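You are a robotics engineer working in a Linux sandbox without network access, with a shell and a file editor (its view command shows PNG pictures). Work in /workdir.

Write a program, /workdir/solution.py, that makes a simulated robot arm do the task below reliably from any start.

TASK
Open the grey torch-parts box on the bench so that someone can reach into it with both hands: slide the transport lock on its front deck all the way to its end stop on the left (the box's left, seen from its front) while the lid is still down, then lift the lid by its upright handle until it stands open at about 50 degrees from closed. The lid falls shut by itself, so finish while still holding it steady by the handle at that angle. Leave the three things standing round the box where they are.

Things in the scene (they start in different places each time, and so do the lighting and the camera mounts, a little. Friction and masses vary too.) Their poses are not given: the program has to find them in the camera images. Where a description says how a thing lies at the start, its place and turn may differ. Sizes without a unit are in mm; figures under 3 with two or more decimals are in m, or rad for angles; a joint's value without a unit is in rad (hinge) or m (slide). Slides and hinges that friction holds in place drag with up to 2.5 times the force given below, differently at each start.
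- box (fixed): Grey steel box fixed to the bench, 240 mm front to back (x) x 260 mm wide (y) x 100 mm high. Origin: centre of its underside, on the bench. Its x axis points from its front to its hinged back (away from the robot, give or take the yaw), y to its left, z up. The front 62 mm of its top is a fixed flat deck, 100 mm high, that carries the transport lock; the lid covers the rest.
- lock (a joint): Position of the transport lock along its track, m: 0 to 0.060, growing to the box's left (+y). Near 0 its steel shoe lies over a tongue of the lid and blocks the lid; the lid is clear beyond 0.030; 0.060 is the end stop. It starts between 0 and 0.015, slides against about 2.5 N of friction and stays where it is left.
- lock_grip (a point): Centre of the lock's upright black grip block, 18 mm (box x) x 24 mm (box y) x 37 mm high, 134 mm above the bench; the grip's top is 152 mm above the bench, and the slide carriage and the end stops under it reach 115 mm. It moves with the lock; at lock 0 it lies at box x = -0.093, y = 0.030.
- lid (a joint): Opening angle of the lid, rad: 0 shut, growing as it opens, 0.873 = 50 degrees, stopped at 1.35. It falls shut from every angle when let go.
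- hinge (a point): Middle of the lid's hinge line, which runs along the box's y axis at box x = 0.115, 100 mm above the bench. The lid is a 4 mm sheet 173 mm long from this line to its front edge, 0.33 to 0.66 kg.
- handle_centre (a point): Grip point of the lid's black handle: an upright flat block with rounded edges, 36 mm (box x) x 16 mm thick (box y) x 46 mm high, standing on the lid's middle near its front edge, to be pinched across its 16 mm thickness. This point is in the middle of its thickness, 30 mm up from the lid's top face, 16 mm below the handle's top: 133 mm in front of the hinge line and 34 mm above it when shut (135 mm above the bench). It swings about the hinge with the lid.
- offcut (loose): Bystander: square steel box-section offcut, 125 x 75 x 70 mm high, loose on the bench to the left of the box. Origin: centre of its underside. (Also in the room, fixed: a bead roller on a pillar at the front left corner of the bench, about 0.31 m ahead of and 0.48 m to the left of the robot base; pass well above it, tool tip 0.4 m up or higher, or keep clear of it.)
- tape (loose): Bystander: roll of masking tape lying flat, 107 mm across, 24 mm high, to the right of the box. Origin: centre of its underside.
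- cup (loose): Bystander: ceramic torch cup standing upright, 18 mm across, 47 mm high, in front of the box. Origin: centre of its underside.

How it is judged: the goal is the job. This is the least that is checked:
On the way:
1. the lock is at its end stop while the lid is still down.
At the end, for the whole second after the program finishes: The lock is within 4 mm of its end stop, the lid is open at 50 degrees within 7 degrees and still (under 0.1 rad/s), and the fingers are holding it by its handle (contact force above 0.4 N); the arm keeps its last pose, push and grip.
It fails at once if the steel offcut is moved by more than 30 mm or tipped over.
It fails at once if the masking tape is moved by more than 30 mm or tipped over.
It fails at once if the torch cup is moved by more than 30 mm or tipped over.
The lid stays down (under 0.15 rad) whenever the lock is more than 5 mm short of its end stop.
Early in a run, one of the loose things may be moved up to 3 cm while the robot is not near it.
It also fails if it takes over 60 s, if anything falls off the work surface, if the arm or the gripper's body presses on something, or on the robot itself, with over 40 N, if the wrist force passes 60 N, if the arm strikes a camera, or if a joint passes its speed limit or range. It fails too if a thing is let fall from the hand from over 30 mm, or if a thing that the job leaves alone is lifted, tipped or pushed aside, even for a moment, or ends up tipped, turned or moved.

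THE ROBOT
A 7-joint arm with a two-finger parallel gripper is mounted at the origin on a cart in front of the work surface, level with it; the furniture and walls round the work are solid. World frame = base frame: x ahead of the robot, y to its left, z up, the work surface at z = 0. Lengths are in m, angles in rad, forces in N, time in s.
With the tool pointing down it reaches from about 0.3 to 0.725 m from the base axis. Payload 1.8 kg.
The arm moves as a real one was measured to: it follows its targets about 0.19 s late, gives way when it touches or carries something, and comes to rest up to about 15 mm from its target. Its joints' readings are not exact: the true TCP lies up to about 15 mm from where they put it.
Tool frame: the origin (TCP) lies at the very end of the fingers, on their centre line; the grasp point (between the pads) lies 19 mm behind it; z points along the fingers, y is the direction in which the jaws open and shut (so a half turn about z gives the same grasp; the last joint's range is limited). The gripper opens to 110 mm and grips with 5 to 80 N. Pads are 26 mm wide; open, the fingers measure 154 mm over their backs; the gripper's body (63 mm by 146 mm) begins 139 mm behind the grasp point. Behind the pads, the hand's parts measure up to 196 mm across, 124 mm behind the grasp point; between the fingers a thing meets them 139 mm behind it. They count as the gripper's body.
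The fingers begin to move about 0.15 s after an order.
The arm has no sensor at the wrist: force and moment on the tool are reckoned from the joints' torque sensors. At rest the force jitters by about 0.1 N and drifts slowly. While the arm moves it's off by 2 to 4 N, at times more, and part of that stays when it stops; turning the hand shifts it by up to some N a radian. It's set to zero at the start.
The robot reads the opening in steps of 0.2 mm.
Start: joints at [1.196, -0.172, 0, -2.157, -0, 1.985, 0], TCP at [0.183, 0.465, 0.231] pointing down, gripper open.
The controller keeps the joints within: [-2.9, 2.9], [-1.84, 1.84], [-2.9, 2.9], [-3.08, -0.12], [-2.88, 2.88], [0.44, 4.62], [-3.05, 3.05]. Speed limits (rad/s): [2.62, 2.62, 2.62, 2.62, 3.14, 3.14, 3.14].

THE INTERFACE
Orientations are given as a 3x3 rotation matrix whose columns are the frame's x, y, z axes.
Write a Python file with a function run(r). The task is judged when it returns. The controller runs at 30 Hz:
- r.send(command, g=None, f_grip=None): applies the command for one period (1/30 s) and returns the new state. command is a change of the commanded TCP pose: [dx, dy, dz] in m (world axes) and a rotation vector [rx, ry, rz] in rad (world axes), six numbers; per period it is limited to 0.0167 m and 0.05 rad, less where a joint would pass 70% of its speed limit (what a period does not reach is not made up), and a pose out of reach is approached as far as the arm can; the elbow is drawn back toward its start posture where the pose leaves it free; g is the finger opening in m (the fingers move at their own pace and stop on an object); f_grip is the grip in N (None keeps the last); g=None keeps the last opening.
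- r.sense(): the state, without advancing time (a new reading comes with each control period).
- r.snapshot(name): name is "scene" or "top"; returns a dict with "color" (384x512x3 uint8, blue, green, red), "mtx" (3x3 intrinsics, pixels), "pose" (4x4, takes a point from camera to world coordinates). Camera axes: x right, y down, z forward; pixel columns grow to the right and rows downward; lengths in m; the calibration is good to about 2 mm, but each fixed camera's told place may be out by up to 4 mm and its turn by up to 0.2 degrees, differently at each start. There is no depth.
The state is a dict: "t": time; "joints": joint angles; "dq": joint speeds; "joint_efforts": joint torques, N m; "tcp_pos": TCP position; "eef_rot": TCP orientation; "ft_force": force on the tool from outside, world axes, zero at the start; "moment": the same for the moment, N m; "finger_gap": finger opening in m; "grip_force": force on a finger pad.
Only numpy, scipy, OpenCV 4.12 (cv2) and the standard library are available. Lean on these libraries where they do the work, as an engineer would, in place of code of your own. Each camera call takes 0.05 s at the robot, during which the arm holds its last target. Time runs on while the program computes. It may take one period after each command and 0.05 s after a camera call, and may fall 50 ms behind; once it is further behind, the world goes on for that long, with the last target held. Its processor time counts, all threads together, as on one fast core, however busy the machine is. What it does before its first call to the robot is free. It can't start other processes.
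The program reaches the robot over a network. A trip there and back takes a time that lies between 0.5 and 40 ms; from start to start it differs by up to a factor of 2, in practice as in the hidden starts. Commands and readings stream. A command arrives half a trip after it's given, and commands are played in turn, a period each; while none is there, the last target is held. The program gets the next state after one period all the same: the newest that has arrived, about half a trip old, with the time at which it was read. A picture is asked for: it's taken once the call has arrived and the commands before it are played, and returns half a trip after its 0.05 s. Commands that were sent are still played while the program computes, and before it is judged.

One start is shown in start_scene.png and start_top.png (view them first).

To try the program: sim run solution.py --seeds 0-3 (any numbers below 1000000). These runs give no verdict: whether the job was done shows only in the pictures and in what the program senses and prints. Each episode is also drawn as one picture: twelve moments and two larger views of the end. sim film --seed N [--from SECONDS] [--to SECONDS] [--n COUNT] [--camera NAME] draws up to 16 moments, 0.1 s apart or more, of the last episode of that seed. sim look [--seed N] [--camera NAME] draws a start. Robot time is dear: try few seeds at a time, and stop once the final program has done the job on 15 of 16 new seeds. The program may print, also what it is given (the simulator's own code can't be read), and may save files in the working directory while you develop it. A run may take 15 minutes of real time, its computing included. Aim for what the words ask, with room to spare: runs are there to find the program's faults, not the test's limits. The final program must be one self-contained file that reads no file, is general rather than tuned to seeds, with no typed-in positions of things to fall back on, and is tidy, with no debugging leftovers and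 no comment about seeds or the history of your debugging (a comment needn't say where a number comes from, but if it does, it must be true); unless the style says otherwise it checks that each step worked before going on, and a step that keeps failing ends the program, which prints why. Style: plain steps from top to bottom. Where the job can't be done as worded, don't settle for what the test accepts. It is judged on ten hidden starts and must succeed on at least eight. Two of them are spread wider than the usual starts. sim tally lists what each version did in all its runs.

View /workdir/start_scene.png

View /workdir/start_top.png

```bash
cd /workdir; ls -la; sim --help; sim run --help; sim look --help; python3 -V; nproc
```

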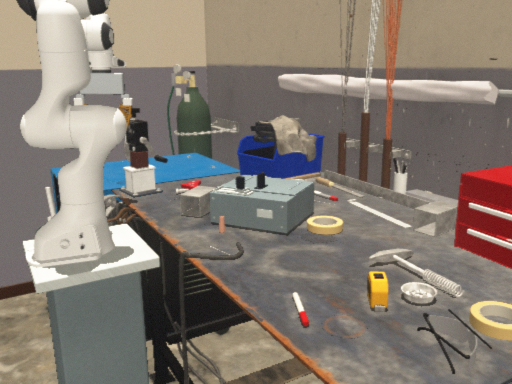

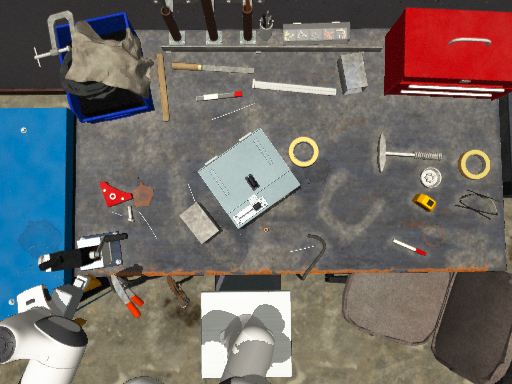

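```text
total 660
drwxr-xr-x  3 agent agent   4096 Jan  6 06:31 .
drwxr-xr-x 23 root  root    4096 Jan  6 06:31 ..
drwxr-xr-x  2 agent agent   4096 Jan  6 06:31 pics
-rw-r--r--  1 agent agent 318796 Jan  1  1970 start_scene.png
-rw-r--r--  1 agent agent 341613 Jan  1  1970 start_top.png
usage: sim [-h] {run,look,film,tally} ...

positional arguments:
  {run,look,film,tally}

options:
  -h, --help            show this help message and exit
usage: sim run [-h] [--seeds SEEDS] [--film] program

positional arguments:
  program

options:
  -h, --help     show this help message and exit
  --seeds SEEDS
  --film
usage: sim look [-h] [--seed SEED] [--camera CAMERA]

options:
  -h, --help       show this help message and exit
  --seed SEED
  --camera CAMERA
Python 3.13.15
4
```

```bash
cd /workdir; for s in 0 1 2; do sim look --seed $s; done; sim look --seed 0 --camera top; ls -la pics; sim tally; python3 -c "import matplotlib" 
```

```bash
cd /workdir; python3 -c "
import cv2
a=cv2.imread('start_top.png')[110:260,170:330];b=cv2.imread('start_scene.png')[130:280,170:330]
cv2.imwrite('z.png',cv2.hconcat([cv2.resize(x,None,fx=5,fy=5,interpolation=cv2.INTER_CUBIC) for x in (a,b)]))"
```

View /workdir/z.png

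```text
picture: /workdir/pics/look_1.png
picture: /workdir/pics/look_2.png
picture: /workdir/pics/look_3.png
picture: /workdir/pics/look_4.png
total 1280
drwxr-xr-x 2 agent agent   4096 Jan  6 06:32 .
drwxr-xr-x 3 agent agent   4096 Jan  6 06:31 ..
-rw-r--r-- 1 agent agent 314058 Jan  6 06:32 look_1.png
-rw-r--r-- 1 agent agent 319979 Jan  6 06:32 look_2.png
-rw-r--r-- 1 agent agent 322476 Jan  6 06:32 look_3.png
-rw-r--r-- 1 agent agent 336072 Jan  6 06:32 look_4.png
no runs yet
Traceback (most recent call last):
  File "<string>", line 1, in <module>
    import matplotlib
ModuleNotFoundError: No module named 'matplotlib'
```

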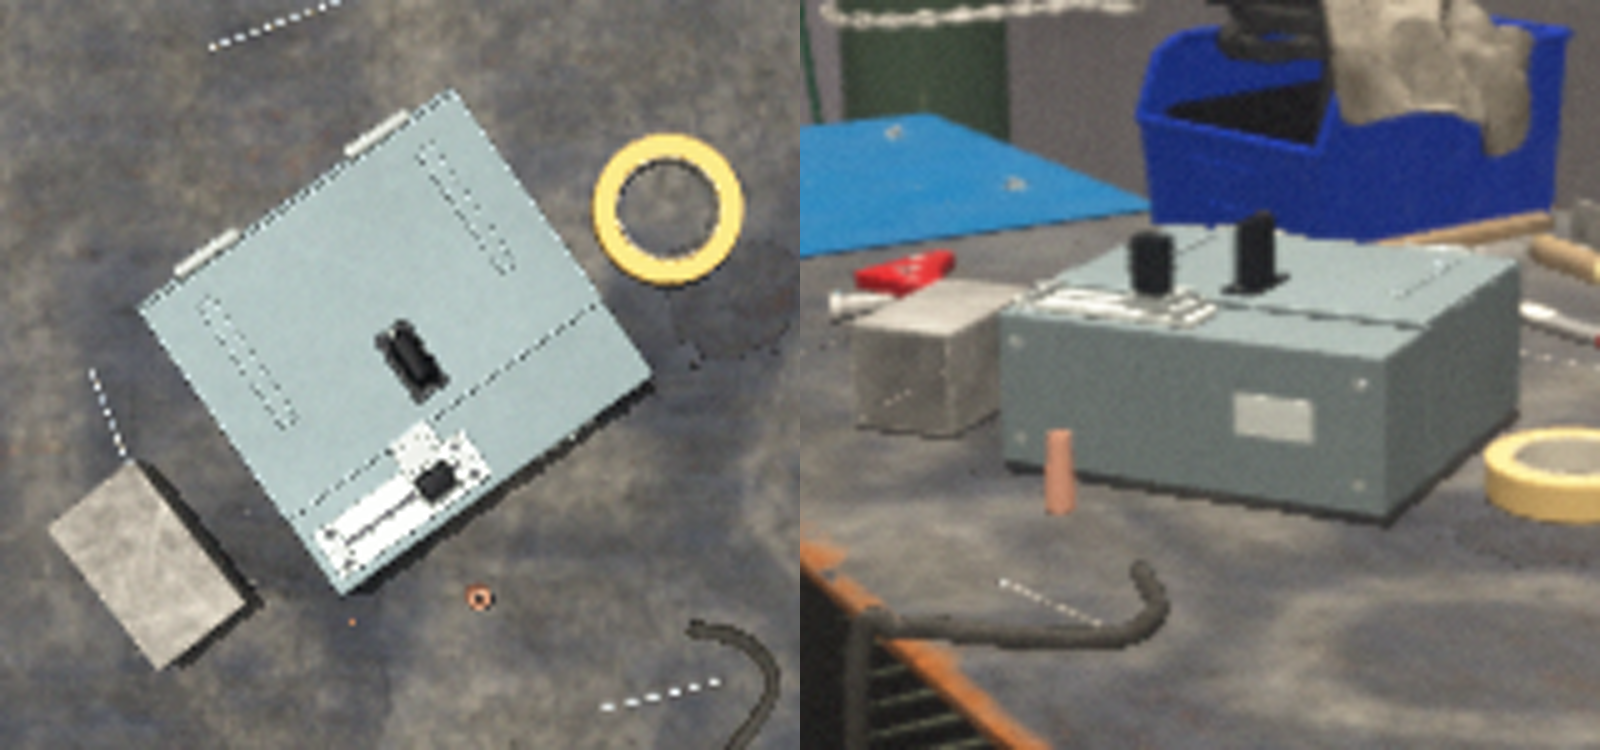

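```bash
cd /workdir; mkdir -p data; cat > cap.py <<'E'
import pickle,time,numpy as np
def run(r):
    d={n:r.snapshot(n) for n in("top","scene")}
    d['s']=r.sense()
    pickle.dump(d,open('/workdir/data/cap_%d.pkl'%time.time_ns(),'wb'))
    np.set_printoptions(precision=4,suppress=True)
    print(d['s']); 
    for n in("top","scene"): print(d[n]['mtx'],d[n]['pose'])
E
sim run cap.py --seeds 0-7 | head -90; ls data pics
```

```text
seed 0: ran (1.46 s)
  peaks (forces smoothed over 0.04 s; joint_speed as a share of its limit): {'wrist_N': 0.04, 'joint_speed': 0.0}
  printed:
    {'t': 0.1417, 'joints': array([ 1.196 , -0.1721, -0.0001, -2.1588, -0.    ,  1.9852,  0.    ]), 'dq': array([ 0.0009,  0.0022, -0.0003, -0.0018,  0.0014,  0.0004,  0.0004]), 'joint_efforts': array([ -0.0329, -27.1066,  -0.1099,  25.2985,   0.7627,   2.7124,
            -0.0026]), 'tcp_pos': array([0.1828, 0.4646, 0.2304]), 'eef_rot': array([[ 0.3662,  0.9305, -0.0005],
           [ 0.9305, -0.3662, -0.0013],
           [-0.0014,  0.    , -1.    ]]), 'ft_force': array([ 0.0871,  0.0505, -0.0079]), 'moment': array([0.0032, 0.018 , 0.0047]), 'grip_force': 0.0, 'finger_gap': 0.110442}
    [[397.6613   0.     255.4473]
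     [  0.     397.6613 187.3787]
     [  0.       0.       1.    ]] [[ 0.0041 -0.998   0.0628  0.4373]
     [-1.     -0.0042 -0.0014 -0.0176]
     [ 0.0017 -0.0628 -0.998   1.4153]
     [ 0.      0.      0.      1.    ]]
    [[491.0146   0.     262.6916]
     [  0.     491.0146 187.5817]
     [  0.       0.       1.    ]] [[ 0.8703 -0.1509  0.4688 -0.2182]
     [-0.4916 -0.209   0.8454 -1.339 ]
     [-0.0296 -0.9662 -0.256   0.4952]
     [ 0.      0.      0.      1.    ]]
seed 1: ran (1.45 s)
  peaks (forces smoothed over 0.04 s; joint_speed as a share of its limit): {'wrist_N': 0.04, 'joint_speed': 0.0}
  printed:
    {'t': 0.1417, 'joints': array([ 1.196 , -0.1722, -0.0001, -2.1588, -0.    ,  1.9853,  0.    ]), 'dq': array([-0.0017,  0.0025, -0.0028, -0.0014,  0.0015,  0.0025, -0.0034]), 'joint_efforts': array([ -0.0241, -27.0374,  -0.1908,  25.202 ,   0.795 ,   2.7156,
            -0.0392]), 'tcp_pos': array([0.1828, 0.4646, 0.2304]), 'eef_rot': array([[ 0.3662,  0.9305, -0.0005],
           [ 0.9305, -0.3662, -0.0013],
           [-0.0013,  0.    , -1.    ]]), 'ft_force': array([-0.0094, -0.0237, -0.025 ]), 'moment': array([-0.0106, -0.0032,  0.0062]), 'grip_force': 0.0, 'finger_gap': 0.110442}
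    [[397.6613   0.     255.4473]
     [  0.     397.6613 187.3787]
     [  0.       0.       1.    ]] [[-0.0194 -0.9991  0.0381  0.4396]
     [-0.9998  0.0191 -0.0078 -0.029 ]
     [ 0.0071 -0.0382 -0.9992  1.4124]
     [ 0.      0.      0.      1.    ]]
    [[491.0146   0.     262.6916]
     [  0.     491.0146 187.5817]
     [  0.       0.       1.    ]] [[ 0.8701 -0.13    0.4754 -0.2029]
     [-0.4929 -0.2248  0.8405 -1.3212]
     [-0.0024 -0.9657 -0.2597  0.4998]
     [ 0.      0.      0.      1.    ]]
seed 2: ran (1.48 s)
  peaks (forces smoothed over 0.04 s; joint_speed as a share of its limit): {'wrist_N': 0.04, 'joint_speed': 0.0}
  printed:
    {'t': 0.1667, 'joints': array([ 1.196 , -0.1722, -0.0001, -2.1588, -0.    ,  1.9853, -0.    ]), 'dq': array([ 0.0013,  0.0011,  0.    , -0.0014, -0.0007,  0.0004, -0.0009]), 'joint_efforts': array([  0.0087, -27.0849,  -0.146 ,  25.3377,   0.7808,   2.6302,
            -0.0239]), 'tcp_pos': array([0.1828, 0.4646, 0.2304]), 'eef_rot': array([[ 0.3661,  0.9306, -0.0005],
           [ 0.9306, -0.3661, -0.0012],
           [-0.0013, -0.    , -1.    ]]), 'ft_force': array([ 0.0054,  0.0238, -0.0398]), 'moment': array([-0.0036, -0.0022,  0.0042]), 'grip_force': 0.0, 'finger_gap': 0.110442}
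    [[397.6613   0.     255.4473]
     [  0.     397.6613 187.3787]
     [  0.       0.       1.    ]] [[-0.0291 -0.9978  0.0594  0.4241]
     [-0.9996  0.0293  0.0024 -0.0356]
     [-0.0041 -0.0593 -0.9982  1.439 ]
     [ 0.      0.      0.      1.    ]]
    [[491.0146   0.     262.6916]
     [  0.     491.0146 187.5817]
     [  0.       0.       1.    ]] [[ 0.8727 -0.124   0.4723 -0.2222]
     [-0.4882 -0.2329  0.8411 -1.341 ]
     [ 0.0057 -0.9646 -0.2638  0.5058]
     [ 0.      0.      0.      1.    ]]
seed 3: ran (1.46 s)
  peaks (forces smoothed over 0.04 s; joint_speed as a share of its limit): {'wrist_N': 0.04, 'joint_speed': 0.0}
  printed:
    {'t': 0.15, 'joints': array([ 1.196 , -0.1722, -0.0001, -2.1588,  0.    ,  1.9852,  0.    ]), 'dq': array([-0.0006, -0.0017, -0.0012,  0.0011, -0.0023, -0.0007, -0.0008]), 'joint_efforts': array([  0.032 , -27.0861,  -0.1895,  25.3384,   0.7297,   2.6829,
             0.0498]), 'tcp_pos': array([0.1828, 0.4646, 0.2304]), 'eef_rot': array([[ 0.3662,  0.9306, -0.0005],
           [ 0.9306, -0.3662, -0.0012],
           [-0.0013, -0.    , -1.    ]]), 'ft_force': array([-0.0231, -0.0172, -0.0617]), 'moment': array([ 0.0003, -0.0049, -0.0045]), 'grip_force': 0.0, 'finger_gap': 0.110442}
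    [[397.6613   0.     255.4473]
     [  0.     397.6613 187.3787]
     [  0.       0.       1.    ]] [[-0.0126 -0.9989  0.046   0.4396]
     [-0.9999  0.0128  0.0036 -0.0362]
     [-0.0042 -0.0459 -0.9989  1.4344]
     [ 0.      0.      0.      1.    ]]
    [[491.0146   0.     262.6916]
     [  0.     491.0146 187.5817]
     [  0.       0.       1.    ]] [[ 0.88   -0.1017  0.4639 -0.2133]
     [-0.4743 -0.24    0.8471 -1.3297]
     [ 0.0252 -0.9654 -0.2594  0.5099]
     [ 0.      0.      0.      1.    ]]
seed 4: ran (1.46 s)
  peaks (forces smoothed over 0.04 s; joint_speed as a share of its limit): {'wrist_N': 0.04, 'joint_speed': 0.0}
  printed:
    {'t': 0.15, 'joints': array([ 1.196 , -0.1722, -0.0001, -2.1588,  0.    ,  1.9853,  0.    ]), 'dq': array([-0.0014,  0.0002,  0.0021,  0.0016,  0.0002, -0.001 ,  0.0002]), 'joint_efforts': array([ -0.0051, -27.0837,  -0.1259,  25.3634,   0.7863,   2.6813,
             0.0715]), 'tcp_pos': array([0.1828, 0.4646, 0.2304]), 'eef_rot': array([[ 0.3662,  0.9305, -0.0005],
           [ 0.9305, -0.3662, -0.0013],
           [-0.0014, -0.    , -1.    ]]), 'ft_force': array([ 0.0529, -0.0106,  0.0534]), 'moment': array([-0.0115,  0.0035, -0.0062]), 'grip_force': 0.0, 'finger_gap': 0.110442}
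    [[397.6613   0.     255.4473]
     [  0.     397.6613 187.3787]
     [  0.       0.       1.    ]] [[-0.0316 -0.9974  0.0649  0.4413]
     [-0.9995  0.0311 -0.0087 -0.0305]
     [ 0.0067 -0.0651 -0.9979  1.4099]
     [ 0.      0.      0.      1.    ]]
    [[491.0146   0.     262.6916]
data:
cap_1799217145989689816.pkl
cap_1799217146164492557.pkl
cap_1799217146184471860.pkl
cap_1799217146925388022.pkl
cap_1799217151266914593.pkl
cap_1799217151402886394.pkl
cap_1799217151670077709.pkl
cap_1799217152554164093.pkl

pics:
look_1.png
look_2.png
look_3.png
look_4.png
```

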